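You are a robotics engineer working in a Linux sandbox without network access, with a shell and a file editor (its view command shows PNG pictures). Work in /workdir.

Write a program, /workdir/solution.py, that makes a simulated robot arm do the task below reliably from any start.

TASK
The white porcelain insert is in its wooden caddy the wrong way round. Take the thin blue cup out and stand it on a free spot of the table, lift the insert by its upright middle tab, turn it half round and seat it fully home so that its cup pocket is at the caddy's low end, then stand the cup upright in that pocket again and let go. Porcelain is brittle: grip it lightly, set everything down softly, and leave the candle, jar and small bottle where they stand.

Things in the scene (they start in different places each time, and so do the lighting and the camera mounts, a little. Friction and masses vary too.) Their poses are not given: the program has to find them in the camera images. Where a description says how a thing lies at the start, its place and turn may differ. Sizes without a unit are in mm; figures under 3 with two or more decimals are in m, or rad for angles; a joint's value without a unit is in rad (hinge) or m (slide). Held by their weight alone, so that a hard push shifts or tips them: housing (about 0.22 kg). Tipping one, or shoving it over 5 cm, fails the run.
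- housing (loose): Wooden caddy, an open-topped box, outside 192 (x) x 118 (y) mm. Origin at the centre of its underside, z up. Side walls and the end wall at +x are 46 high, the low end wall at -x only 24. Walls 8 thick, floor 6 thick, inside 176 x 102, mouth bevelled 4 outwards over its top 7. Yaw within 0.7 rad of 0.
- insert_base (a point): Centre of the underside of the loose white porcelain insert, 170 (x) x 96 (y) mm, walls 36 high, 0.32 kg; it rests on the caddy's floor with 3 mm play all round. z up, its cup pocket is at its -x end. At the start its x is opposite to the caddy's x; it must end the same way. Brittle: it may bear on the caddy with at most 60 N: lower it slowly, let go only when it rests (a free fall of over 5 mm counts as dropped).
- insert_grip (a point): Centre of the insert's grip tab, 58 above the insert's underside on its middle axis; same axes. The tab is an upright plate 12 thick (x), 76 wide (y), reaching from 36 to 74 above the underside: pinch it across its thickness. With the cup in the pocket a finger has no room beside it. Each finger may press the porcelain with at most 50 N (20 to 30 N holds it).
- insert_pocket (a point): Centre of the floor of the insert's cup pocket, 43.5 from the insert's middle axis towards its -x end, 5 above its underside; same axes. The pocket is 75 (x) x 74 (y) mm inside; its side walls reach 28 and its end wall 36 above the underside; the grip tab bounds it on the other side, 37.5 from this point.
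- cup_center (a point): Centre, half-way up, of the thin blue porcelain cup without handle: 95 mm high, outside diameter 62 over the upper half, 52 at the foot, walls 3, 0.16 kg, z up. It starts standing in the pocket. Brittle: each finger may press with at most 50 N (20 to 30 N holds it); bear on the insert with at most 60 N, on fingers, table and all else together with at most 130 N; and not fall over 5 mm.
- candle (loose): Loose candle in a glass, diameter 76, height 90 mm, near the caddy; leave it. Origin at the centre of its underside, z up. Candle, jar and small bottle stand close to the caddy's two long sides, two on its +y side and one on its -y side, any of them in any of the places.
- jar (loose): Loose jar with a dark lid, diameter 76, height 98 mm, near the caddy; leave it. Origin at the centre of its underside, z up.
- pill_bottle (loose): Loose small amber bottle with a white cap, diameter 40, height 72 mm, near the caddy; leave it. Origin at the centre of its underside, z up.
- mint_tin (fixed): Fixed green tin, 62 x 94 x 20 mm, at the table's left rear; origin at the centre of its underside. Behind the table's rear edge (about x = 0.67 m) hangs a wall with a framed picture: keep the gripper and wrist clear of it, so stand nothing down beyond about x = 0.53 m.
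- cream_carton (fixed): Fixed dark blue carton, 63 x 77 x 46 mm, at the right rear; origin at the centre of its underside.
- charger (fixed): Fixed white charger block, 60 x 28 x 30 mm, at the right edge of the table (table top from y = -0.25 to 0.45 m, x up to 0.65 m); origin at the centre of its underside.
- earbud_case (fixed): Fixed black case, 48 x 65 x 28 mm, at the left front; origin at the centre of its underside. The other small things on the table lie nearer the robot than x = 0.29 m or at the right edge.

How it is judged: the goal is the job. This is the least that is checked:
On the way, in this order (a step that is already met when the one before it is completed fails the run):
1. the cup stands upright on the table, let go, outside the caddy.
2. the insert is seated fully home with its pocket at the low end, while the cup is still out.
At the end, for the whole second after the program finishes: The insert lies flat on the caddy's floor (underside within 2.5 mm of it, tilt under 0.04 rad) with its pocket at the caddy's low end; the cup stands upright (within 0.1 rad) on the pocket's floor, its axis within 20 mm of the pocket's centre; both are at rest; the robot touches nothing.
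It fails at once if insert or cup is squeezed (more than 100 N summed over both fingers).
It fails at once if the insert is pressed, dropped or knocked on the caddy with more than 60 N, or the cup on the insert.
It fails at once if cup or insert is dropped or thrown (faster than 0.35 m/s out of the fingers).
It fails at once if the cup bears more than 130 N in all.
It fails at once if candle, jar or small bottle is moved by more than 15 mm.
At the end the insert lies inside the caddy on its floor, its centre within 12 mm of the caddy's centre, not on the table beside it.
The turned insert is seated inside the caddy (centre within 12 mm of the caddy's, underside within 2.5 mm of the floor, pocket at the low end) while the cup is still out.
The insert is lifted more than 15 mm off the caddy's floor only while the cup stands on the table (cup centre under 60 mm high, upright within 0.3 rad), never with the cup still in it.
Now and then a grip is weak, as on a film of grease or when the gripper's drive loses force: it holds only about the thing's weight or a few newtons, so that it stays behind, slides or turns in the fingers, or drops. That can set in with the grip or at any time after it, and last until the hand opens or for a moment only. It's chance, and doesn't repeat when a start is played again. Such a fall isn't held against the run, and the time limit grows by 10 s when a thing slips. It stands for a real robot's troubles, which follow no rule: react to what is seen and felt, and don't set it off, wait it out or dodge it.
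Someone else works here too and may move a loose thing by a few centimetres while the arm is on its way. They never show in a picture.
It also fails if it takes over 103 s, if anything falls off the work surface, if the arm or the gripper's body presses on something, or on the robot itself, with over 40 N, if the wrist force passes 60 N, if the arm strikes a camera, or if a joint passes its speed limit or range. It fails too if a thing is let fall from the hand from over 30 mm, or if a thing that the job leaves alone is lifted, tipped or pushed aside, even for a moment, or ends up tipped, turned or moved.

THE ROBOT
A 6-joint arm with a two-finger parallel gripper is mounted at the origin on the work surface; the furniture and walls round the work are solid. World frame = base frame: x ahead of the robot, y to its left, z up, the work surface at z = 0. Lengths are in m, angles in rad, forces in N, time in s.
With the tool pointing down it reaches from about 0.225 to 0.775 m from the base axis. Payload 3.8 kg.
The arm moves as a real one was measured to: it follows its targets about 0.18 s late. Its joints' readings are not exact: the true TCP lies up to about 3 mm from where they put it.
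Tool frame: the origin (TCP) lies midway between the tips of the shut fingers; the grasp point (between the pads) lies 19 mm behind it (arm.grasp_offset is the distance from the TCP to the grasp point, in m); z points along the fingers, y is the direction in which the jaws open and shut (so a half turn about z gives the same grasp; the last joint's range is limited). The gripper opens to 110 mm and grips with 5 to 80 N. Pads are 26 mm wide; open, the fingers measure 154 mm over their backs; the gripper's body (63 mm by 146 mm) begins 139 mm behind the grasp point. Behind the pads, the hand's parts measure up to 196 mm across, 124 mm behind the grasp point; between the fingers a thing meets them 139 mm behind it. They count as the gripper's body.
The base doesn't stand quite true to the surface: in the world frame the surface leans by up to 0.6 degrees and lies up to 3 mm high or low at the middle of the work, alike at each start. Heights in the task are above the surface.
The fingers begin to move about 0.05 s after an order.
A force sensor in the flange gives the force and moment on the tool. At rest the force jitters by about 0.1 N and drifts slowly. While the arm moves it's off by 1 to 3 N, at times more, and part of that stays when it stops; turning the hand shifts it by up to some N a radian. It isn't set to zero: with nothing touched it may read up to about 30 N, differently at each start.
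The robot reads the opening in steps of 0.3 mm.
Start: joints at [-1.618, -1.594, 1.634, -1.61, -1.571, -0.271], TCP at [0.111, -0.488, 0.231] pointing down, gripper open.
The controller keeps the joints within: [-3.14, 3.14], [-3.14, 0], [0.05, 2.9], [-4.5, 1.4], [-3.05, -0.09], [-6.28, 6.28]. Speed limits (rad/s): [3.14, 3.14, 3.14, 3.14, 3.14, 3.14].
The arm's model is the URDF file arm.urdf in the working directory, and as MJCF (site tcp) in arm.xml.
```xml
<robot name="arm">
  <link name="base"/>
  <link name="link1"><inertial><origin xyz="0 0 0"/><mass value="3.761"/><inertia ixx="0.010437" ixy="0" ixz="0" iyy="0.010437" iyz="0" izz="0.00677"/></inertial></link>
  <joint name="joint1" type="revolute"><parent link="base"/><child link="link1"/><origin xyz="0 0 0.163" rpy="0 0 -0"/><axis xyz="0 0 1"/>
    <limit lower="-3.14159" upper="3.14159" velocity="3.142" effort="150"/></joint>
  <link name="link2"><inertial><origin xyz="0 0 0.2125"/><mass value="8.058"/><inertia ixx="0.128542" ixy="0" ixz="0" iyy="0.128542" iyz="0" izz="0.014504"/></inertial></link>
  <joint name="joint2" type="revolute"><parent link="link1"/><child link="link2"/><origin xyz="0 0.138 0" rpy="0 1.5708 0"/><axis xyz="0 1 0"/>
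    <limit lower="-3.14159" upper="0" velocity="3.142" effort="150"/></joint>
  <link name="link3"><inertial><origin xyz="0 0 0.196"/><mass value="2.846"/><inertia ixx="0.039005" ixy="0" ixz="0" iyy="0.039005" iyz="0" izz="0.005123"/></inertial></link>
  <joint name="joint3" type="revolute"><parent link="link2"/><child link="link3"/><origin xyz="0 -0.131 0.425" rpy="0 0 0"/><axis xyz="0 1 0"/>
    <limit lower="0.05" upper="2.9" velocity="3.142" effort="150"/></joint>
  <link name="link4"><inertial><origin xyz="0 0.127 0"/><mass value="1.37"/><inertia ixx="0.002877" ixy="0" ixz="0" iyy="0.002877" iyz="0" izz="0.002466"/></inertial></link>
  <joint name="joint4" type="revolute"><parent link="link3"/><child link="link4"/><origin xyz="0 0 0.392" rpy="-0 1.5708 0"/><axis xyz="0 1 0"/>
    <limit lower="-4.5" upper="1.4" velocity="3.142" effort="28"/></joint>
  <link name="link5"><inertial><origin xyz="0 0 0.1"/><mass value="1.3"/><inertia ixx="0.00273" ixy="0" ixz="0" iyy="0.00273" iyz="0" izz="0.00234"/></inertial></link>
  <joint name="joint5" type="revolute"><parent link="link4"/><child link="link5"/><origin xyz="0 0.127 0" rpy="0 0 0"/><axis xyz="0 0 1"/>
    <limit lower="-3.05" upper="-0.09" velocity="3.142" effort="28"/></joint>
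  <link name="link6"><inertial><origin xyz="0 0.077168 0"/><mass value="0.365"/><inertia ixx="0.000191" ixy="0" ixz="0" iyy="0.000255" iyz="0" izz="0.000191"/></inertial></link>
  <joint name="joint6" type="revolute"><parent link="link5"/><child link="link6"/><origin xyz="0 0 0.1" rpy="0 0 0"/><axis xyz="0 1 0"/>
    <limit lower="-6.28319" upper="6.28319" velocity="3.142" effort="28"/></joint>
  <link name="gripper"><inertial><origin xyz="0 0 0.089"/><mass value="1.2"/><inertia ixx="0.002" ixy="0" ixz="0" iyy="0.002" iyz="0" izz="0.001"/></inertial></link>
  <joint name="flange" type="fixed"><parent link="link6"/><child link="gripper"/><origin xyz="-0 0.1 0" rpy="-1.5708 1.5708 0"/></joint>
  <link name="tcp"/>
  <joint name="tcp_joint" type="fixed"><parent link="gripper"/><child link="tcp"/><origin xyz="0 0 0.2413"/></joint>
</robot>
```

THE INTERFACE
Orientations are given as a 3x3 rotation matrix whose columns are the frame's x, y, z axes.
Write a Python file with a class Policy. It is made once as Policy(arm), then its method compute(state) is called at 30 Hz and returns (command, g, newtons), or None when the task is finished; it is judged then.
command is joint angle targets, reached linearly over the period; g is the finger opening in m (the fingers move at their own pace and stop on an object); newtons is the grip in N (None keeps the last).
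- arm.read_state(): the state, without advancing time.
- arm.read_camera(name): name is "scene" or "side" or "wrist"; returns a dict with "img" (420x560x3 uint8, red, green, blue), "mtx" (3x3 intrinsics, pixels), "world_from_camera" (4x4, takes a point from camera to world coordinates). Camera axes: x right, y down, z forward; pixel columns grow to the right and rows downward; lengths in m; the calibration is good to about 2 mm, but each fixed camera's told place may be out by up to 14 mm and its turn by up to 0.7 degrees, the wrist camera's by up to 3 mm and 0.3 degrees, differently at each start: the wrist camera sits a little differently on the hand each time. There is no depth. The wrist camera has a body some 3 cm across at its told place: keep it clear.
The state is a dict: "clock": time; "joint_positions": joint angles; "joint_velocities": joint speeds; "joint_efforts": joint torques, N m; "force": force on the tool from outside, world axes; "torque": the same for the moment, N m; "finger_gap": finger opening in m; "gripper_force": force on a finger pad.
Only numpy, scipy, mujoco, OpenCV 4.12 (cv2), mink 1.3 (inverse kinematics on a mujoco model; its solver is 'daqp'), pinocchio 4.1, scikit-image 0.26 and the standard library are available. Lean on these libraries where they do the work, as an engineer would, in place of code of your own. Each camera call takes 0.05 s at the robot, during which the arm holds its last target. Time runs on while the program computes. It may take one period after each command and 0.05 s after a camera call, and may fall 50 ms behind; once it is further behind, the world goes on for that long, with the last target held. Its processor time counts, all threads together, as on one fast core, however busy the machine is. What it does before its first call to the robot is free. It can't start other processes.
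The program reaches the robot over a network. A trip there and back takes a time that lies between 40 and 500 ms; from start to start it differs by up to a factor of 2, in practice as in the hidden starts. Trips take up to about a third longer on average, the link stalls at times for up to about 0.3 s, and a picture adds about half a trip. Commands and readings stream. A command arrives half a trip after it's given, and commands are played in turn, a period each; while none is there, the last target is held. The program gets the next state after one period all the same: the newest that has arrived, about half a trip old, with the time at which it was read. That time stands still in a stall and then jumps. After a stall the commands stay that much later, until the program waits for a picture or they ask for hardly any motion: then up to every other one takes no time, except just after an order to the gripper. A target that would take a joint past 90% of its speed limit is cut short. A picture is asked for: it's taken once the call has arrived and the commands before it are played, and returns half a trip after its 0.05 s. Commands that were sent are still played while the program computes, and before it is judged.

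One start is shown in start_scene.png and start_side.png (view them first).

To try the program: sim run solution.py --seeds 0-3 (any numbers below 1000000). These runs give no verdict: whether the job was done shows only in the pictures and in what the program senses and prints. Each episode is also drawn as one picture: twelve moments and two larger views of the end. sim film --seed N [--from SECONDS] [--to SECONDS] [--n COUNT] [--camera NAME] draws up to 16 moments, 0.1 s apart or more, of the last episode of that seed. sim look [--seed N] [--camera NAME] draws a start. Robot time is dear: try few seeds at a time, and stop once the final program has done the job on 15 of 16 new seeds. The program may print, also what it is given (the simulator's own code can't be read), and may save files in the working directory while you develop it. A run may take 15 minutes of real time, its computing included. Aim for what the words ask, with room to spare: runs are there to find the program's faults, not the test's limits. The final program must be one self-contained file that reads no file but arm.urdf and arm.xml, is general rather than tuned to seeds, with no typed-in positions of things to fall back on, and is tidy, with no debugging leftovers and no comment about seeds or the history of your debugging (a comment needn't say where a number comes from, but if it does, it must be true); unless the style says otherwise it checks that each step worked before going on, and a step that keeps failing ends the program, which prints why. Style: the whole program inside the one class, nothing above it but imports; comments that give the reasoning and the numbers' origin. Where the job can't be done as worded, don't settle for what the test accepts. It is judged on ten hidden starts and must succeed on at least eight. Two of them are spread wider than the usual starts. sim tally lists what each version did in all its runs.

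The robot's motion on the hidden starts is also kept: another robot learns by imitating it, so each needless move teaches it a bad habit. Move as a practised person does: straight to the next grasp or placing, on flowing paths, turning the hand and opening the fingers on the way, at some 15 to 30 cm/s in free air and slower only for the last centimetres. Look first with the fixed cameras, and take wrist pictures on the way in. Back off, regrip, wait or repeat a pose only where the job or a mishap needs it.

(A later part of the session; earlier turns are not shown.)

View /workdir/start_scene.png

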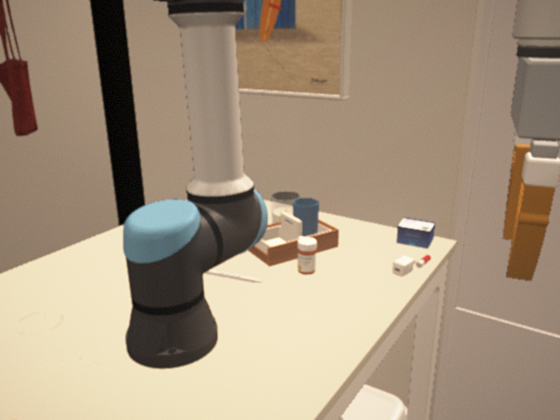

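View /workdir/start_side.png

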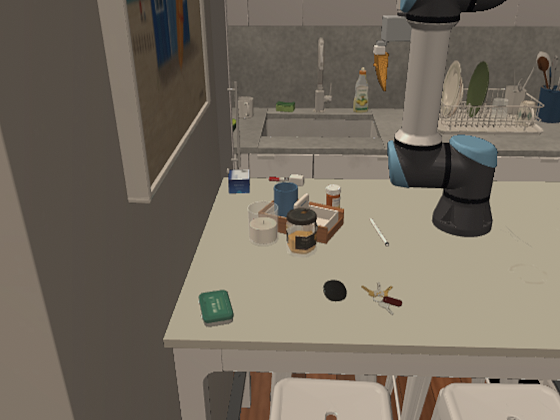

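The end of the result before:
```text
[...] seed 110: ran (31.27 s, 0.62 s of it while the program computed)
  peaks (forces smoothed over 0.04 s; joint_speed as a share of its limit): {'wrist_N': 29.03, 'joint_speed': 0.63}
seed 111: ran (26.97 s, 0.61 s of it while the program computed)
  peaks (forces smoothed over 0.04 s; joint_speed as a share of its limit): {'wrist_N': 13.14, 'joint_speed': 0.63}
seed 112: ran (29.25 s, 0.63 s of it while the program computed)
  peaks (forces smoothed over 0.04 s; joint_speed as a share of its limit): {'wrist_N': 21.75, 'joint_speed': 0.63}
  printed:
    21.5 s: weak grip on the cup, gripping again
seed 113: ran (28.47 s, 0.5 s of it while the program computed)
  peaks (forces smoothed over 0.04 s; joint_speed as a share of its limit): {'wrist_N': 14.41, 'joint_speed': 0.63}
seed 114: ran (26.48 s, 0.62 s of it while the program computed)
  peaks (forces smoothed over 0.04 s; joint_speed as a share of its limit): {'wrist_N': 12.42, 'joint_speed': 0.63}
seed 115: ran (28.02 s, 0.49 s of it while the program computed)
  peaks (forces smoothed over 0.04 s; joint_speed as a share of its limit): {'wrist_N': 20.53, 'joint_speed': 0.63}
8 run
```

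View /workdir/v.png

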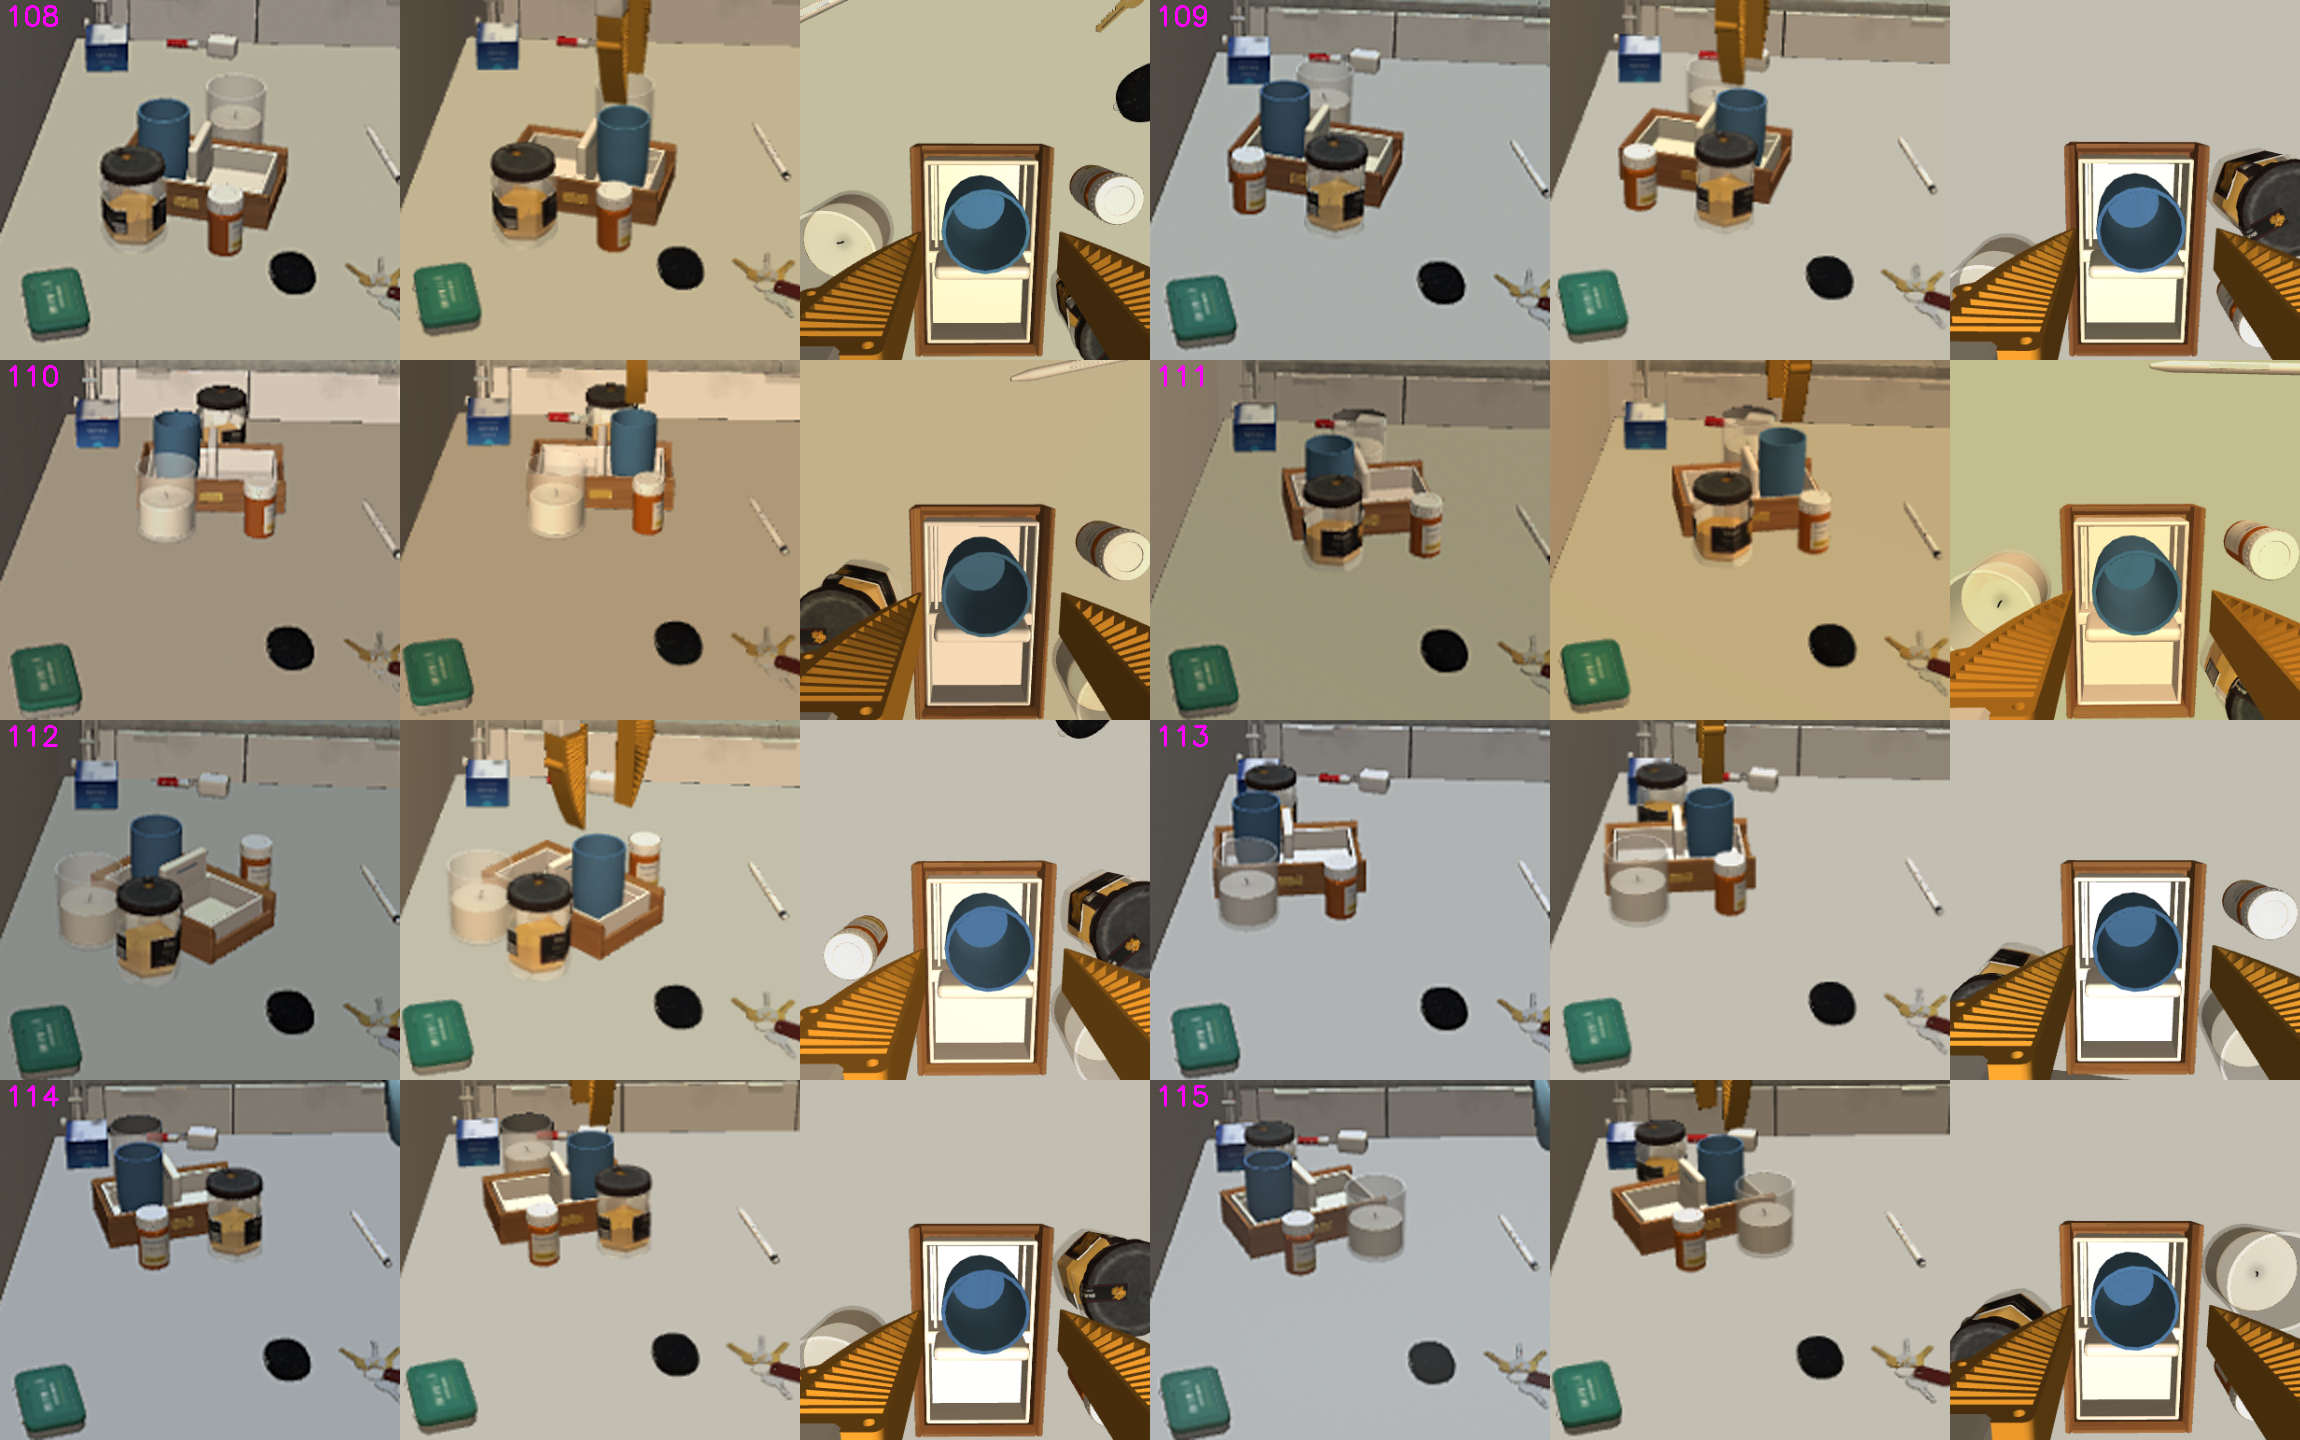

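```bash
cd /workdir && sim tally; sim film --seed 110 --n 16; ls -la
```

```bash
cd /workdir && wc -l solution.py && cat solution.py | head -c 29000
```

```text
versions 1-4: 8 runs
version 5, dev.py: 6 runs, on seeds 4-9; peak wrist force 16 N, highest fall 0 mm, largest shift of a thing to be left alone 0 mm
version 6, dev.py: 2 runs, on seeds 5,10; peak wrist force 16 N, highest fall 0 mm, largest shift of a thing to be left alone 0 mm
version 7, injA.py: 1 runs, on seeds 11; peak wrist force 16 N, highest fall 110 mm, largest shift of a thing to be left alone 0 mm
version 8, injB.py: 1 runs, on seeds 12; peak wrist force 16 N, highest fall 17 mm, largest shift of a thing to be left alone 170 mm
version 9, injA.py: 1 runs, on seeds 13; peak wrist force 11 N, highest fall 31 mm, largest shift of a thing to be left alone 5 mm
version 10, injB.py: 1 runs, on seeds 14; peak wrist force 22 N, highest fall 30 mm, largest shift of a thing to be left alone 2 mm
version 11, injA.py: 1 runs, on seeds 13; peak wrist force 16 N, highest fall 5 mm, largest shift of a thing to be left alone 0 mm
version 12, injB.py: 1 runs, on seeds 14; peak wrist force 13 N, highest fall 1 mm, largest shift of a thing to be left alone 0 mm
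version 13, injA.py: 1 runs, on seeds 15; peak wrist force 16 N, highest fall 0 mm, largest shift of a thing to be left alone 0 mm
version 14, injB.py: 1 runs, on seeds 16; peak wrist force 17 N, highest fall 0 mm, largest shift of a thing to be left alone 0 mm
version 15, dev.py: 6 runs, on seeds 16-21; peak wrist force 23 N, highest fall 0 mm, largest shift of a thing to be left alone 0 mm
version 16, solution.py as it stands: 16 runs, on seeds 100-115; peak wrist force 29 N, highest fall 0 mm, largest shift of a thing to be left alone 0 mm
picture: /workdir/pics/part_0_110.png
total 10976
drwxr-xr-x  5 agent agent    4096 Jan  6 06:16 .
drwxr-xr-x 23 root  root     4096 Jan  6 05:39 ..
-rw-r--r--  1 agent agent    2853 Jan  1  1970 arm.urdf
-rw-r--r--  1 agent agent    1907 Jan  1  1970 arm.xml
drwxr-xr-x  2 agent agent    4096 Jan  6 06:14 data
-rw-r--r--  1 agent agent   50224 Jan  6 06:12 dev.py
-rw-r--r--  1 agent agent     677 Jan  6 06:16 ends.py
-rw-r--r--  1 agent agent   49862 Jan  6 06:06 injA.py
-rw-r--r--  1 agent agent   49863 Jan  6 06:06 injB.py
-rw-r--r--  1 agent agent    3900 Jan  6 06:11 mkdev.py
-rw-r--r--  1 agent agent     889 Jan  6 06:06 mkmove.py
-rw-r--r--  1 agent agent     698 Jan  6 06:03 mktip.py
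-rw-r--r--  1 agent agent     329 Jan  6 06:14 o1
-rw-r--r--  1 agent agent     403 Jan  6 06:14 o2
-rw-r--r--  1 agent agent     403 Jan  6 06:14 o3
-rw-r--r--  1 agent agent     478 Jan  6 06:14 o4
drwxr-xr-x  2 agent agent    4096 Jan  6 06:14 old
drwxr-xr-x  2 agent agent    4096 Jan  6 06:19 pics
-rw-r--r--  1 agent agent   46621 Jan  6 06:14 prev.py
-rw-r--r--  1 agent agent    2020 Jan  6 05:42 probe.py
-rw-r--r--  1 agent agent    1395 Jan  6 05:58 rep.py
-rw-r--r--  1 agent agent    2539 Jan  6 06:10 replay.py
-rw-r--r--  1 agent agent    1817 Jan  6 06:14 replay2.py
-rw-r--r--  1 agent agent     254 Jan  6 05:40 show.py
-rw-r--r--  1 agent agent   47068 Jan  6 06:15 solution.py
-rw-r--r--  1 agent agent  327555 Jan  1  1970 start_scene.png
-rw-r--r--  1 agent agent  253815 Jan  1  1970 start_side.png
-rw-r--r--  1 agent agent    2584 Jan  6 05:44 t1.py
-rw-r--r--  1 agent agent    1436 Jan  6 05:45 t2.py
-rw-r--r--  1 agent agent 2584416 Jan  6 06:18 v.png
-rw-r--r--  1 agent agent 5781484 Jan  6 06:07 v2.png
-rw-r--r--  1 agent agent 1780882 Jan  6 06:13 v3.png
-rw-r--r--  1 agent agent   46485 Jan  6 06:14 va.py
-rw-r--r--  1 agent agent   46496 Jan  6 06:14 vb.py
-rw-r--r--  1 agent agent   46703 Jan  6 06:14 vc.py
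-rw-r--r--  1 agent agent   11799 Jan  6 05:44 vis.py
```

```text
841 solution.py
import cv2
import mink
import mujoco
import numpy as np
from collections import Counter, deque
from scipy.optimize import least_squares
from scipy.spatial.transform import Rotation
from types import SimpleNamespace


class Policy:
    """Stand the cup on the table, turn the insert half round in its caddy, and stand the cup back in its pocket.

    A fixed camera gives the caddy's rough place. Everything finer comes from laying the things' known outlines on
    the edges in wrist pictures, taken on the way in to each grasp and each placing. Every set-down ends on touch.
    The job is a generator that yields one command a period. Things' poses are 4x4 matrices; the hand's pose is
    (x, y, z, yaw, pitch, roll), pointing straight down at zero pitch and roll, its camera towards the robot at
    zero yaw.
    """

    DT = 1 / 30

    # Sizes from the task's description, unless noted.
    FLOOR = 0.006  # the caddy's floor
    POCKET, POCKET_FLOOR = 0.0435, 0.005
    CUP_HALF, CUP_RADIUS = 0.0475, 0.0308  # the radius is a little under 31 mm because the cup is faceted
    CUP_RINGS = ((0.026, -CUP_HALF), (CUP_RADIUS, 0.0), (CUP_RADIUS, CUP_HALF))
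    WALL = 0.63  # the picture's frame stands about 35 mm proud of the wall at x = 0.67, judged from the side camera

    # Measured in wrist pictures: the width of the insert's rim, and a finger's back as (distance from its pad, z in
    # the tool frame). FINGER_HULL wraps a finger and its carriage with a margin, to blank them out of a picture.
    RIM = 0.003
    FINGER_BACK = ((0.0043, -0.004), (0.0081, -0.01), (0.0133, -0.02), (0.0181, -0.03), (0.0223, -0.04),
                   (0.0262, -0.05), (0.0295, -0.06))
    FINGER_HULL = ((-0.001, 0.001), (0.004, 0.001), (0.015, -0.02), (0.024, -0.04), (0.04, -0.075), (0.046, -0.1),
                   (0.046, -0.17), (-0.001, -0.17))

    # The empty fingertips travel 2 cm above the tallest thing (the cup in its pocket, 106 mm). A carried thing's
    # underside travels 35 mm above the jar (98 mm), about as far as it can slide in the fingers and still be held.
    CLEAR, CARRY = 0.126, 0.133
    # Speeds in m/s. A touch is felt some 0.4 s after it was commanded and pressing on adds about 11 N per mm (both
    # measured), so creeping keeps a set-down near 20 N.
    FAST, BRISK, NEAR, CREEP = 0.28, 0.18, 0.06, 0.0045
    GRIP = 20  # the low end of what the task says holds the porcelain
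    SURE = 0.55  # share of an outline that must lie on edges; true fits measured 0.6 to 1

    class Mishap(Exception):
        """A thing is not where it was thought to be: look for it and go on from there."""

        def __init__(self, thing, reason):
            super().__init__(f"the {thing.name} {reason}")
            self.thing = thing

    class Failure(Exception):
        """The job can't go on."""

    def __init__(self, arm):
        cv2.setNumThreads(1)
        self.arm = arm
        model = mujoco.MjModel.from_xml_path("arm.xml")
        self.commanded, self.measured = mink.Configuration(model), mink.Configuration(model)
        self.task = mink.FrameTask("tcp", "site", position_cost=1.0, orientation_cost=0.3)
        self.limits = [mink.ConfigurationLimit(model)]
        self.opening, self.held, self.calibrated = 0.11, None, False
        self.history = deque(maxlen=15)
        # materials: the picture's layers for a coarse search and a fine fit. width: the gap that the fingers read on
        # the thing (measured; the pads give a little). opening: the gap to approach with. slack, slips: how it can
        # shift between the pads, in its own frame, in which the jaws close along the cup's y and the insert's x.
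        self.cup = SimpleNamespace(
            name="cup", outline=self.cup_outline, grasp_pose=self.cup_grasp, find=self.find_cup, depth_bias=None,
            materials=("cup", "blue"), width=0.0595, opening=0.082, slack=[0.005, 0.001, 0.01, 0, 0.05, 0],
            slips=self.grid(self.span(0.02, 0.002), [0], self.span(0.042, 0.003), [0], self.span(0.48, 0.08), [0]))
        self.insert = SimpleNamespace(
            name="insert", outline=self.insert_outline, grasp_pose=self.insert_grasp, find=self.find_insert,
            depth_bias=None, materials=("white", "white"), width=0.0115, opening=0.04,
            slack=[0.001, 0.005, 0.01, 0.005, 0, 0.05],
            slips=self.grid([0], self.span(0.002, 0.002), self.span(0.036, 0.002), [0], [0], self.span(0.3, 0.03)))
        self.insert.slips[:, 1] += 0.056 * self.insert.slips[:, 5]  # it swings about the pads, 56 mm up
        # The table in 5 mm cells, and which of them have been seen bare.
        self.cells = self.grid(0.2 + 0.005 * np.arange(90), -0.25 + 0.005 * np.arange(140), [0]).reshape(90, 140, 3)
        self.bare = np.zeros((90, 140), bool)
        self.commands = self.job()

    def compute(self, state):
        self.state = state
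        self.history.append(state)
        return next(self.commands, None)

    # ------------------------------------------------------------------ the job

    def job(self):
        try:
            yield from self.survey()
            tries = Counter()
            while step := self.next_step():
                tries[step] += 1
                if tries[step] > 4:
                    raise self.Failure(f"{step.__name__} keeps failing")
                try:
                    yield from step()
                except self.Mishap as mishap:
                    print(f"{self.state['clock']:.1f} s: {mishap}")
                    yield from self.look_for(mishap.thing)
        except self.Failure as failure:
            print(f"Stopped at {self.state['clock']:.1f} s: {failure}")

    def next_step(self):
        """Choose from how things are known to lie, so that a step is repeated or skipped as a mishap left them."""
        insert = np.linalg.inv(self.seat()) @ self.insert.T
        cup = np.linalg.inv(self.pocket()) @ self.cup.T
        upright = self.tilt_of(self.cup.T) < 0.1
        home = (np.linalg.norm(insert[:2, 3]) < 0.008 and insert[2, 3] < 0.0025 and self.tilt_of(insert) < 0.04
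                and abs(self.yaw_of(insert)) < 0.1)
        if not upright or not (home or self.cup_is_out()):
            return self.cup_to_table
        if not home:
            return self.turn_insert
        if np.linalg.norm(cup[:2, 3]) > 0.015 or cup[2, 3] > 0.006:
            return self.cup_to_pocket
        return None

    def seat(self):
        return self.caddy @ self.frame(z=self.FLOOR)

    def pocket(self):
        return self.insert.T @ self.frame(-self.POCKET, 0, self.POCKET_FLOOR + self.CUP_HALF)

    def cup_is_out(self):
        x, y, z = self.apply(np.linalg.inv(self.caddy), self.cup.T[:3, 3])
        return (abs(x) > 0.11 or abs(y) > 0.075) and z < self.CUP_HALF + 0.008

    def survey(self):
        """Find the caddy roughly from afar, then exactly in a wide wrist picture on the way to the cup."""
        self.commanded.update(self.state["joint_positions"])
        self.pose = self.pose_of(self.tool(), 0)
        self.told_mount = np.linalg.inv(self.tool()) @ self.arm.read_camera("wrist")["world_from_camera"]
        self.mount = self.told_mount
        # The side camera comes first: at the start the arm stands between the scene camera and the caddy.
        for camera in ("side", "scene"):
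            view = self.develop(self.arm.read_camera(camera))
            self.map_table(view)
            x, y, yaw = self.spot_caddy(view)
            yield from self.move((np.array([min(x, 0.55) + 0.01, y - 0.06, 0.22, yaw / 2, 0, 0]), 0.3))
            view = self.look()
            self.map_table(view)
            # This fit also sets the table's height, which the task leaves open by some millimetres.
            caddy, support = self.fit_caddy(view, self.frame(x, y), 0.09, 0.84, 0.004)
            if support > self.SURE:
                self.caddy = caddy
                self.insert.T = self.seat() @ self.frame(yaw=np.pi)
                self.cup.T = self.pocket()
                return
        raise self.Failure("the caddy was not found")

    def cup_to_table(self):
        yield from self.pick(self.cup)
        spot, level = self.free_spot(), self.caddy[2, 3]
        # A toppled cup is held askew, so standing it up leans the hand: lean it sideways, away from the caddy.
        lean = self.pose_of(np.linalg.inv(self.cup.in_hand), 0)[4]
        yaw = self.pose[3] if abs(lean) < 0.25 else np.sign(lean * (spot[1] - self.caddy[1, 3])) * np.pi / 2
        target = self.frame(*spot, level + self.CUP_HALF, yaw)
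        if abs(lean) > 1.15:  # the wrist would near the table: first lay the cup where it can be held at a slant
            yaw = -yaw
            target = self.frame(*spot, level + self.CUP_RADIUS, yaw, -np.sign(lean) * np.pi / 2)
        yield from self.carry(target, yaw, self.CARRY + self.CUP_HALF, 0.045, 0.05)
        yield from self.set_down(lambda view: target, 0.003)  # the table's lean of 0.6 degrees is 2 mm at the spot

    def turn_insert(self):
        yield from self.pick(self.insert)
        yaw = self.pose[3] - self.insert_turn()
        # The corners are cut only slightly, as the turning insert sweeps over its neighbours. It stops to look
        # 3 cm above the caddy's walls, where the nearer of them still shows beside it.
        yield from self.carry(self.seat(), yaw, self.CARRY, 0.07, 0.02)

        def locate(view):
            self.hide(view, self.insert.T, self.grid([-0.086, 0.086], [-0.049, 0.049], [0, 0.036]))
            return self.seat() if self.follow_caddy(view) else None

        yield from self.set_down(locate, 0.0015)

    def cup_to_pocket(self):
        yield from self.pick(self.cup)
        yaw = self.yaw_of(self.caddy)  # jaws across the caddy, since no finger fits between cup and tab

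        def locate(view):
            self.hide(view, self.cup.T, self.cup_points())
            return self.frame(*self.pocket()[:3, 3], yaw) if self.follow_caddy(view) else None

        # It stops to look 2 cm above the tab, so it can still follow a caddy that has been moved.
        yield from self.carry(self.frame(*self.pocket()[:3, 3], yaw), yaw, self.CARRY + self.CUP_HALF, 0.09, 0.05)
        yield from self.set_down(locate, 0.002)
        yield from self.move((self.at_height(self.CLEAR + 0.02), self.BRISK))
        view = self.look()
        if not self.find_cup(view):
            raise self.Mishap(self.cup, "is not seen in the pocket")

    def look_for(self, thing):
        """After a mishap, find a thing in any pose: from above where it was last, then from high over the middle of
        the table, and at last tilted towards the table's rear, which the fingers hide otherwise."""
        self.held = None
        yaw = self.yaw_of(self.caddy)
        yaw += np.clip(self.pose[3] - yaw, -np.pi / 2, np.pi / 2)
        x, y = np.clip(thing.T[0, 3], 0.3, self.WALL - 0.11), thing.T[1, 3]  # the open hand is 20 cm across
        for pose in ((x, y, 0.2, yaw, 0, 0), (0.5, 0.1, 0.33, 0, 0, 0), (0.5, 0.1, 0.33, 0, -0.3, 0)):
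            yield from self.reach(np.array(pose), 0.11)
            if thing.find(self.look(), anyhow=True):
                return
        raise self.Failure(f"the {thing.name} was lost and can't be found")

    # ------------------------------------------------------------------ grasping and placing

    def cup_grasp(self, yaw=None):
        """Pads on the cup's straight upper half, 25 mm below its rim. Turns the cup's frame to suit the jaws."""
        centre, axis, tilt = self.cup.T[:3, 3], self.cup.T[:3, 2], self.tilt_of(self.cup.T)
        if tilt < 0.1:
            tilt = 0.0
            if yaw is None or not self.cup_is_out():
                yaw = self.upright_cup_yaw()
            # Far back, lean away from the wall: the hand reaches 6 cm beyond the cup, some 25 cm above it.
            lean = -np.clip((centre[0] + 0.06 - self.WALL) / 0.25, 0, 0.16)
        else:
            # Toppled: jaws level and across the cup, the hand leaning towards its mouth by up to 30 degrees.
            heading = np.arctan2(axis[1], axis[0])
            yaw = (yaw or 0.0) + self.wrap(heading - (yaw or 0.0), np.pi)
            tilt *= np.cos(heading - yaw)
            lean = np.clip(tilt, -0.52, 0.52)
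            toward_wall = 0.42 * np.sin(lean) * np.cos(yaw)  # hand and wrist are about 42 cm long
            if toward_wall > 0 and centre[0] + toward_wall + 0.06 > self.WALL:
                lean = 0.0
        self.cup.T = self.frame(*centre, yaw, tilt)
        pads = self.apply(self.cup.T, np.array([0, 0, self.CUP_HALF - 0.025]))
        return np.r_[pads - self.arm.grasp_offset * self.frame(yaw=yaw, pitch=lean)[:3, 2], yaw, lean, 0]

    def upright_cup_yaw(self):
        yaw = self.yaw_of(self.caddy)
        if not self.cup_is_out():
            # Jaws across the caddy. Up to 0.3 rad off that, they clear the tab and keep the wide hand off the wall.
            return yaw - np.clip(yaw, -0.3, 0.3)
        # On the table: most of the way to the turn needed next, unless something stands where a finger would go.
        wanted = yaw + np.clip(self.pose[3] - yaw, -0.5, 0.5)
        fingers = self.grid(self.span(0.015, 0.005), [-0.065, -0.055, -0.045, 0.045, 0.055, 0.065], [0])

        def cost(angle):
            under = self.apply(self.frame(*self.cup.T[:3, 3], angle), fingers)
            i, j = np.clip(np.int32(np.round((under - self.cells[0, 0])[:, :2] / 0.005)), 0, (89, 139)).T
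            return abs(angle - wanted) - 10 * self.bare[i, j].mean()

        return min(np.clip(wanted + self.span(1.6, 0.2), -np.pi / 2, np.pi / 2), key=cost)

    def insert_turn(self):
        """How far the insert is turned from home; a half turn always counts as positive."""
        return self.wrap(self.yaw_of(self.insert.T) - self.yaw_of(self.caddy) - 0.5) + 0.5

    def insert_grasp(self, yaw=None):
        """Fingertips at the foot of the tab, the hand turned so that its camera will swing by on the robot's side."""
        if yaw is None:
            yaw = self.yaw_of(self.caddy) + self.insert_turn() - np.copysign(np.pi / 2, self.insert_turn())
        across = np.copysign(np.pi / 2, self.wrap(yaw - self.yaw_of(self.insert.T)))
        return self.pose_of(self.insert.T @ self.matrix((0, 0, 0.037, across, 0, 0)), yaw)

    def pick(self, thing):
        pose = thing.grasp_pose()
        for _ in range(3):
            yield from self.reach(self.backed_off(pose, max(0.068, self.CLEAR - pose[2])), thing.opening)
            if not thing.find(self.look()):
                raise self.Mishap(thing, "is not where it was")
            expected, pose = pose, thing.grasp_pose(pose[3])
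            if np.linalg.norm(pose[:3] - expected[:3]) < 0.015:  # else it was moved and a finger hid part of it
                break
        # Line up in the first 18 mm, which is above the thing.
        start, height = self.pose, self.pose[2] - pose[2]
        for command in self.move((self.backed_off(pose, height - 0.018), self.BRISK),
                                 (self.backed_off(pose, 0.012), self.BRISK), (pose, self.NEAR), blend=0.012):
            yield command
            if np.linalg.norm(self.felt()) > 10:
                self.pose = self.pose_of(self.tool(), pose[3])
                yield from self.move((start, self.BRISK))
                raise self.Mishap(thing, "was not reached: the fingers met something")
        yield from self.close(thing)

    def close(self, thing):
        # Closing softly also gives the lagging arm time to arrive; the picture fills the wait for the grip's report.
        for self.opening in np.linspace(self.opening, thing.width, 9):
            yield self.command()
        self.opening = 0.0
        yield from self.wait(0.1)
        view = self.look()
        for _ in range(15):  # readings come late when the link stalls
            if self.state["gripper_force"] > 1:
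                break
            yield self.command()
        if abs(self.state["finger_gap"] - thing.width) > 0.005:
            yield from self.release(thing)
            raise self.Mishap(thing, "is not between the fingers")
        self.held = thing
        thing.in_hand = np.linalg.inv(self.matrix(self.pose)) @ thing.T
        self.check_hold(view, carried=False)

    def check_hold(self, view, carried=True):
        """Measure how the thing sits between the fingers; once carried, it may have slid or turned far there."""
        thing = self.held
        (coarse, fine), expected = (getattr(view, name) for name in thing.materials), view.tool @ thing.in_hand

        def length(fit):
            return fit[1] * len(self.trace(view, fit[0], thing.outline)[0])

        seen, support = direct = self.fit(view, expected, thing.outline, fine, thing.slack, (5, 3, 2))
        if carried:
            # Sliding and turning look much alike, so fit the likeliest few ways, and believe the best of them if it
            # explains a clearly greater length of edge.
            starts = self.search(view, expected, thing.outline, coarse, thing.slips, 1.5)[:4]
            slipped = max((self.fit(view, T, thing.outline, fine, thing.slack, (5, 2)) for T in starts), key=length)
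            if length(slipped) > 1.03 * length(direct):
                seen, support = slipped
        if support > 0.7:
            slip = np.linalg.inv(expected) @ seen
            # Depth from apparent size is a millimetre or two off. At the first grasp the true height is known.
            if thing.depth_bias is None:
                thing.depth_bias = 0.0 if carried else np.clip(slip[2, 3], -0.003, 0.003)
            slip[2, 3] -= thing.depth_bias
            if self.tilt_of(slip) < 0.025:  # within the fit's own scatter
                slip[:3, :3] = np.eye(3)
            thing.in_hand = thing.in_hand @ slip
        thing.T = view.tool @ thing.in_hand

    def carry(self, target, yaw, height, short, blend):
        """Lift the held thing to a height, take it over the target and bring it down to short of it, in one move."""
        thing = self.held
        for _ in range(3):
            source, start = thing.T, self.pose
            goal = self.pose_of(target @ np.linalg.inv(thing.in_hand), yaw)
            over = self.raised(goal, height - target[2, 3])
            for command in self.move((self.raised(start, height - source[2, 3]), self.FAST), (over, 0.24),
                                     (self.raised(goal, short), self.FAST), blend=blend):
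                yield command
                # While it is still above where it stood, a failing grip is best met by putting it back. Later the
                # nearest safe place is the target.
                weak = all(state["gripper_force"] < 0.75 * self.GRIP for state in list(self.history)[-2:])
                if weak and np.linalg.norm((self.pose - start) * (1, 1, 0, 0.1, 0.1, 0.1)) < 0.004:
                    break
            else:
                return
            print(f"{self.state['clock']:.1f} s: weak grip on the {thing.name}, gripping again")
            yield from self.wait(0.15)
            yield from self.set_down(lambda view: source, 0.002)
            yield from self.move((start, self.NEAR))
            thing.T = source
            yield from self.close(thing)
        raise self.Failure(f"the grip on the {thing.name} stays weak")

    def set_down(self, locate, doubt):
        """Lower the held thing onto the pose that locate(view) gives, its height in doubt by so much, and let go
        once it rests."""
        thing = self.held
        for _ in range(3):
            start, view = self.pose, self.look()
            self.check_hold(view)
            target = locate(view)
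            if target is None:  # it has been moved out of sight below the thing, which hides less from higher up
                yield from self.move((self.raised(start, 0.15), self.FAST))
                view = self.look()
                self.check_hold(view)
                if (target := locate(view)) is None:
                    raise self.Failure(f"the place for the {thing.name} can't be seen")
                goal = self.pose_of(target @ np.linalg.inv(thing.in_hand), start[3])
                yield from self.move(*[(self.raised(goal, start[2] + rise - goal[2]), self.FAST) for rise in (0.08, 0)])
                continue
            if thing.T[2, 3] < target[2, 3] + 0.0015:  # it has stayed on its support, or slid down onto it
                break
            touched = yield from self.lower(target, doubt)
            thing.T = self.matrix(self.pose) @ thing.in_hand
            if touched and thing.T[2, 3] < target[2, 3] + doubt + 0.001:
                break
            # The touch came early or not at all. Either the thing slid in the fingers and does rest, or it snagged.
            yield from self.wait(0.15)
            self.check_hold(self.look())
            if abs(thing.T[2, 3] - target[2, 3]) < doubt + 0.001:
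                break
            print(f"{self.state['clock']:.1f} s: the {thing.name} did not come to rest, trying again")
            yield from self.move((start, self.BRISK))
        else:
            raise self.Failure(f"the {thing.name} does not come to rest")
        yield from self.release(thing)

    def lower(self, target, doubt):
        """Line up, descend, and creep through the doubtful last millimetres. Returns whether it touched."""
        goal = self.pose_of(target @ np.linalg.inv(self.held.in_hand), self.pose[3])
        height = self.pose[2] - goal[2]
        stages = [(height - 0.012, self.BRISK)] if height > doubt + 0.025 else []
        stages += [(doubt + 0.012, 0.12), (doubt + 0.001, 0.04), (doubt, 0.015), (-doubt - 0.005, self.CREEP)]
        legs = [(self.raised(goal, rise), speed) for rise, speed in stages if rise < height or rise < 0]
        for command in self.move(*legs, blend=0.006):
            yield command
            z = self.tool()[2, 3]
            if self.felt()[2] > (3.5 if z < goal[2] + doubt + 0.001 else 7):  # the sensor errs by 3 N at speed
                self.pose = self.at_height(z)  # take back what was commanded beyond the touch
                return True
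        return False

    def release(self, thing):
        self.held, self.opening = None, thing.opening
        for _ in range(45):
            yield self.command()
            if self.state["finger_gap"] > thing.width + 0.006:
                return
        raise self.Failure("the fingers do not open")

    def felt(self):
        """The force that has newly come on the hand; the sensor has no fixed zero."""
        forces = np.array([state["force"] for state in self.history])
        return forces[-2:].mean(0) - np.median(forces[:8], axis=0)

    def check_grip(self):
        thing = self.held
        if thing and self.state["finger_gap"] < thing.width - 0.008:
            thing.T = self.tool() @ thing.in_hand
            raise self.Mishap(thing, "slipped out of the fingers")

    # ------------------------------------------------------------------ motion

    def tool(self):
        self.measured.update(self.state["joint_positions"])
        return self.measured.get_transform_frame_to_world("tcp", "site").as_matrix()

    def command(self):
        self.task.set_target(mink.SE3.from_matrix(self.matrix(self.pose)))
        for _ in range(2):
            velocity = mink.solve_ik(self.commanded, [self.task], self.DT, "daqp", damping=1e-6, limits=self.limits)
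            self.commanded.integrate_inplace(velocity, self.DT)
        return self.commanded.q.copy(), float(self.opening), self.GRIP

    def wait(self, seconds):
        for _ in range(round(seconds / self.DT)):
            yield self.command()

    def move(self, *legs, blend=0.04):
        for self.pose in self.plan(legs, blend):
            yield self.command()
            self.check_grip()

    def reach(self, pose, opening):
        """Take the empty hand up, over and to a pose, setting the fingers once they are above everything."""
        def set_fingers():
            self.opening += np.clip(opening - self.opening, -0.006, 0.006)

        rise = [(self.at_height(self.CLEAR + 0.02), self.FAST)] if self.pose[2] < self.CLEAR - 0.01 else []
        for command in self.move(*rise, (pose, self.FAST)):
            yield command
            if self.tool()[2, 3] > self.CLEAR - 0.02:
                set_fingers()
        while abs(opening - self.opening) > 1e-6:
            set_fingers()
            yield self.command()

    def plan(self, legs, blend):
        """One pose a period along (pose, speed) legs, with the corners rounded over the blend distance."""
        corners = np.array([self.pose] + [pose for pose, _ in legs])
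        # A radian about the fingers' axis counts as 12 cm, which keeps such turns under 2.5 rad/s. Any other turn
        # swings the wrist, 34 cm behind the fingertips.
        weight = np.array([1, 1, 1, 0.12 + 0.34 * np.sin(np.abs(corners[:, 4:]).max()), 0.34, 0.34])
        corners = corners * weight
        lengths = np.linalg.norm(np.diff(corners, axis=0), axis=1) + 1e-9
        points, caps, start = [corners[:1]], [[0.0]], corners[0]
        for i, (_, speed) in enumerate(legs):
            corner, last = corners[i + 1], i == len(legs) - 1
            cut = 0 if last else min(blend, lengths[i] / 2, lengths[i + 1] / 2)
            end = corner + (corners[i] - corner) * cut / lengths[i]
            n = int(np.linalg.norm(end - start) / 0.0005) + 2
            points.append(np.linspace(start, end, n + 1)[1:])
            caps.append(np.full(n, speed))
            if not last:
                start = corner + (corners[i + 2] - corner) * cut / lengths[i + 1]
                u = np.linspace(0, 1, 21)[1:, None]
                points.append((1 - u) ** 2 * end + 2 * u * (1 - u) * corner + u ** 2 * start)
                bend = np.linalg.norm(end + start - 2 * corner) / (cut + 1e-9) ** 2
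                caps.append(np.minimum(np.linspace(speed, legs[i + 1][1], 20), np.sqrt(1.5 / (bend + 1e-9))))
        points, v = np.vstack(points), np.concatenate(caps)
        s = np.r_[0, np.cumsum(np.linalg.norm(np.diff(points, axis=0), axis=1))]
        v[-1] = 0
        gain = 2 * 0.8 * s  # the squared speed may change no faster than 0.8 m/s^2 allows, forwards and backwards
        v = np.sqrt(np.minimum(np.minimum.accumulate(v ** 2 - gain) + gain,
                               np.minimum.accumulate((v ** 2 + gain)[::-1])[::-1] - gain).clip(1e-6))
        t = np.r_[0, np.cumsum(2 * np.diff(s) / (v[1:] + v[:-1]))]
        ticks = np.arange(1, t[-1] / self.DT + 1) * self.DT
        return np.column_stack([np.interp(ticks, t, column) for column in points.T]) / weight

    def matrix(self, pose):
        return self.frame(*pose) @ np.diag([1.0, -1, -1, 1])

    def pose_of(self, T, yaw):
        """The hand pose for a tool matrix, with its yaw counted nearest to the given one."""
        angles = Rotation.from_matrix(T[:3, :3] * (1, -1, -1)).as_euler("ZYX")
        return np.r_[T[:3, 3], yaw + self.wrap(angles[0] - yaw), angles[1:]]

    def at_height(self, z):
        return self.raised(self.pose, z - self.pose[2])

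    @staticmethod
    def raised(pose, rise):
        return pose + (0, 0, rise, 0, 0, 0)

    def backed_off(self, pose, rise):
        """A pose moved back along the fingers until it is so much higher."""
        axis = self.frame(*pose)[:3, 2]
        return np.r_[pose[:3] + axis * rise / axis[2], pose[3:]]

    # ------------------------------------------------------------------ finding things

    def look(self):
        shot = self.arm.read_camera("wrist")
        self.state = self.arm.read_state()
        self.check_grip()
        view = self.develop(shot, self.state["finger_gap"])
        if not self.calibrated and self.opening > 0.08:
            self.calibrate(view, self.state["finger_gap"])
        return view

    def spot_caddy(self, view):
        """The caddy's rough (x, y, yaw) in a fixed camera: wood along its walls, and blue in, not above, the pocket."""
        walls = np.array([(x, y, z) for x, y in [*self.grid(self.span(0.09, 0.03), [-0.055, 0.055]),
                                                 *self.grid([-0.092, 0.092], self.span(0.03, 0.03))]
                          for z in ((0.008, 0.02) if x < -0.091 else (0.012, 0.04))])
        cup = self.grid(self.POCKET + self.span(0.02, 0.02), [0.0], [0.07, 0.095])
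        wood, blue = (cv2.GaussianBlur(np.clip(tone / 0.35, 0, 1), (0, 0), 2) for tone in (view.tone, -view.tone))
        places, yaws = self.cells[20:-6:2, 10:-16:2].reshape(-1, 3), self.span(0.7, 0.1)

        def share(image, points, yaw):
            turned = self.apply(self.frame(yaw=yaw), points)
            return self.sample(image, self.project(view, places[:, None] + turned)).mean(1)

        scores = np.array([share(wood, walls, yaw) + 0.4 * share(blue, cup, yaw)
                           - 0.1 * share(blue, cup + (0, 0, 0.06), yaw) for yaw in yaws])
        i, j = np.unravel_index(scores.argmax(), scores.shape)
```

View /workdir/pics/part_0_110.png

```bash
cd /workdir && cat o1 o2 o3 o4; sim tally --help 2>&1 | head; diff prev.py solution.py | head -60
```

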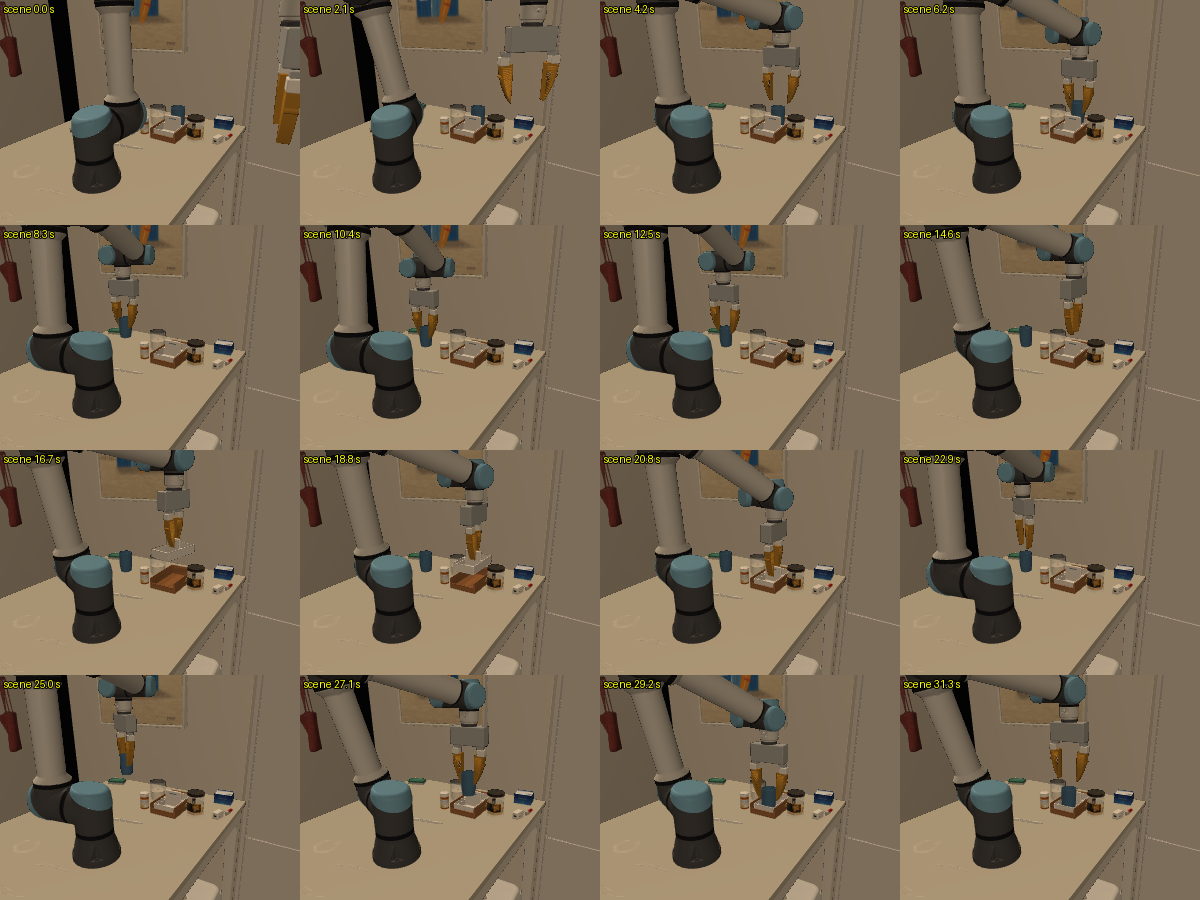

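```text
old/r_1799215613416.pkl [ 0.87  0.99  0.98 -1.47 -0.07 -0.08 -0.2   0.  ]
old/r_1799215986752.pkl [ 0.92  0.86  0.81  0.13  0.56 -2.33 -0.81  0.  ]
['va', '0'] 23 min [ 0.87  0.86  0.81 -1.47 -0.24 -2.33 -4.33  0.  ] 
 med [ 0.98  0.99  0.98 -0.09 -0.12 -0.12 -0.67  0.  ] 
 max [ 0.99  0.99  1.    0.99  0.56  0.46 -0.2   0.  ]
old/r_1799215217889.pkl [ 0.89  0.98  1.    1.08 -0.12  0.38 -0.75  0.  ]
old/r_1799215613416.pkl [ 0.87  0.99  0.98 -1.47 -0.07 -0.08 -0.2   0.  ]
old/r_1799215986752.pkl [ 0.92  0.94  0.81  0.02  0.56 -2.23 -0.81  0.  ]
['vb', '0'] 23 min [ 0.87  0.94  0.81 -1.47 -0.24 -2.23 -4.34  0.  ] 
 med [ 0.98  0.99  0.99 -0.1  -0.12 -0.14 -0.66  0.  ] 
 max [ 0.99  0.99  1.    1.08  0.56  0.38 -0.2   0.  ]
old/r_1799215217889.pkl [ 0.91  0.98  1.    1.05 -0.12  0.39 -0.74  0.  ]
old/r_1799215613416.pkl [ 0.89  0.99  0.98 -1.48 -0.06 -0.08 -0.2   0.  ]
old/r_1799215986752.pkl [ 0.92  0.94  0.82 -0.    0.58 -2.22 -0.81  0.  ]
['vc', '0'] 23 min [ 0.89  0.94  0.82 -1.48 -0.24 -2.22 -4.34  0.  ] 
 med [ 0.99  0.99  0.99 -0.1  -0.12 -0.13 -0.66  0.  ] 
 max [ 0.99  0.99  1.    1.05  0.58  0.39 -0.2   0.  ]
old/r_1799215217889.pkl [ 0.89  0.98  1.    1.01 -0.12  0.44 -0.79  0.  ]
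old/r_1799215510600.pkl [ 0.67  0.99  0.98 -0.66  0.02 -0.13 -0.76  0.  ]
old/r_1799215613416.pkl [ 0.87  0.99  0.98 -1.47 -0.07 -0.08 -0.2   0.  ]
old/r_1799215986752.pkl [ 0.92  0.94  0.81  0.01  0.58 -2.24 -0.8   0.  ]
['vc', '.3'] 23 min [ 0.67  0.94  0.81 -1.47 -0.25 -2.24 -4.34  0.  ] 
 med [ 0.98  0.99  0.98 -0.08 -0.12 -0.13 -0.67  0.  ] 
 max [ 0.99  0.99  1.    1.01  0.58  0.44 -0.2   0.  ]
usage: sim tally [-h] [program]

positional arguments:
  program

options:
  -h, --help  show this help message and exit
23c23
<     # Sizes from the task's description.
---
>     # Sizes from the task's description, unless noted.
28c28
<     WALL = 0.65  # the table's rear edge, 2 cm short of the wall
---
>     WALL = 0.63  # the picture's frame stands about 35 mm proud of the wall at x = 0.67, judged from the side camera
203,204c203,204
<         for pose in ((np.clip(thing.T[0, 3], 0.3, 0.55), thing.T[1, 3], 0.2, yaw, 0, 0), (0.5, 0.1, 0.33, 0, 0, 0),
<                      (0.5, 0.1, 0.33, 0, -0.3, 0)):
---
>         x, y = np.clip(thing.T[0, 3], 0.3, self.WALL - 0.11), thing.T[1, 3]  # the open hand is 20 cm across
>         for pose in ((x, y, 0.2, yaw, 0, 0), (0.5, 0.1, 0.33, 0, 0, 0), (0.5, 0.1, 0.33, 0, -0.3, 0)):
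216c216,220
<             yaw, tilt, lean = self.upright_cup_yaw() if yaw is None else yaw, 0.0, 0.0
---
>             tilt = 0.0
>             if yaw is None or not self.cup_is_out():
>                 yaw = self.upright_cup_yaw()
>             # Far back, lean away from the wall: the hand reaches 6 cm beyond the cup, some 25 cm above it.
>             lean = -np.clip((centre[0] + 0.06 - self.WALL) / 0.25, 0, 0.16)
217a222
>             # Toppled: jaws level and across the cup, the hand leaning towards its mouth by up to 30 degrees.
222c227,228
<             if centre[0] + 0.42 * np.sin(lean) * np.cos(yaw) + 0.06 > self.WALL:  # hand and wrist: 42 cm by 12 cm
---
>             toward_wall = 0.42 * np.sin(lean) * np.cos(yaw)  # hand and wrist are about 42 cm long
>             if toward_wall > 0 and centre[0] + toward_wall + 0.06 > self.WALL:
301c307
<         seen, support = direct = self.fit(view, expected, thing.outline, fine, thing.slack)
---
>         seen, support = direct = self.fit(view, expected, thing.outline, fine, thing.slack, (5, 3, 2))
313c319
<                 thing.depth_bias = np.clip(slip[2, 3], -0.003, 0.003)
---
>                 thing.depth_bias = 0.0 if carried else np.clip(slip[2, 3], -0.003, 0.003)
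353c359
<             if target is None:  # the target has been moved out of sight below the thing, which hides less from higher up
---
>             if target is None:  # it has been moved out of sight below the thing, which hides less from higher up
551c557
<         if found[0][1] < 0.85:  # a seated insert's outline matches almost wholly
---
>         if found[0][1] < 0.8:  # a seated insert's outline matches almost wholly
574,575c580,581
<             return self.fit(view, T, self.cup_outline, view.blue, slack, (8, 4, 2) if slack is standing else (10, 6, 4, 2),
<                             0.9 if anyhow else 0.35)
---
>             reaches, shown = (8, 4, 2) if slack is standing else (10, 6, 4, 2), 0.9 if anyhow else 0.35
>             return self.fit(view, T, self.cup_outline, view.blue, slack, reaches, shown)
650c656
<         view.white = (1 - view.warm) * (1 - cold) * img[..., 1]
---
>         view.white = 1.5 * (1 - view.warm) * (1 - cold) * img[..., 1]  # scaled up, as its edges are only shading
771c777,778
<         """Both edges of the insert's rim, which is lit from above and brighter than what lies on either side."""
---
>         """Both edges of the insert's rim, which is brighter than what lies on either side. The inner edge keeps a
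>         side-lit wall's foot from being taken for the rim."""
```

```bash
cd /workdir && rm -rf data old dev.py ends.py injA.py injB.py mkdev.py mkmove.py mktip.py o1 o2 o3 o4 prev.py probe.py rep.py replay.py replay2.py show.py t1.py t2.py v.png v2.png v3.png va.py vb.py vc.py vis.py && python -B -c "import solution; print(solution.Policy)"; grep -nEi "seed|debug|pickle|imwrite|open\(" solution.py; ls; sim tally | tail -1
```

```text
<class 'solution.Policy'>
arm.urdf
arm.xml
pics
solution.py
start_scene.png
start_side.png
version 16, solution.py as it stands: 16 runs, on seeds 100-115; peak wrist force 29 N, highest fall 0 mm, largest shift of a thing to be left alone 0 mm
```

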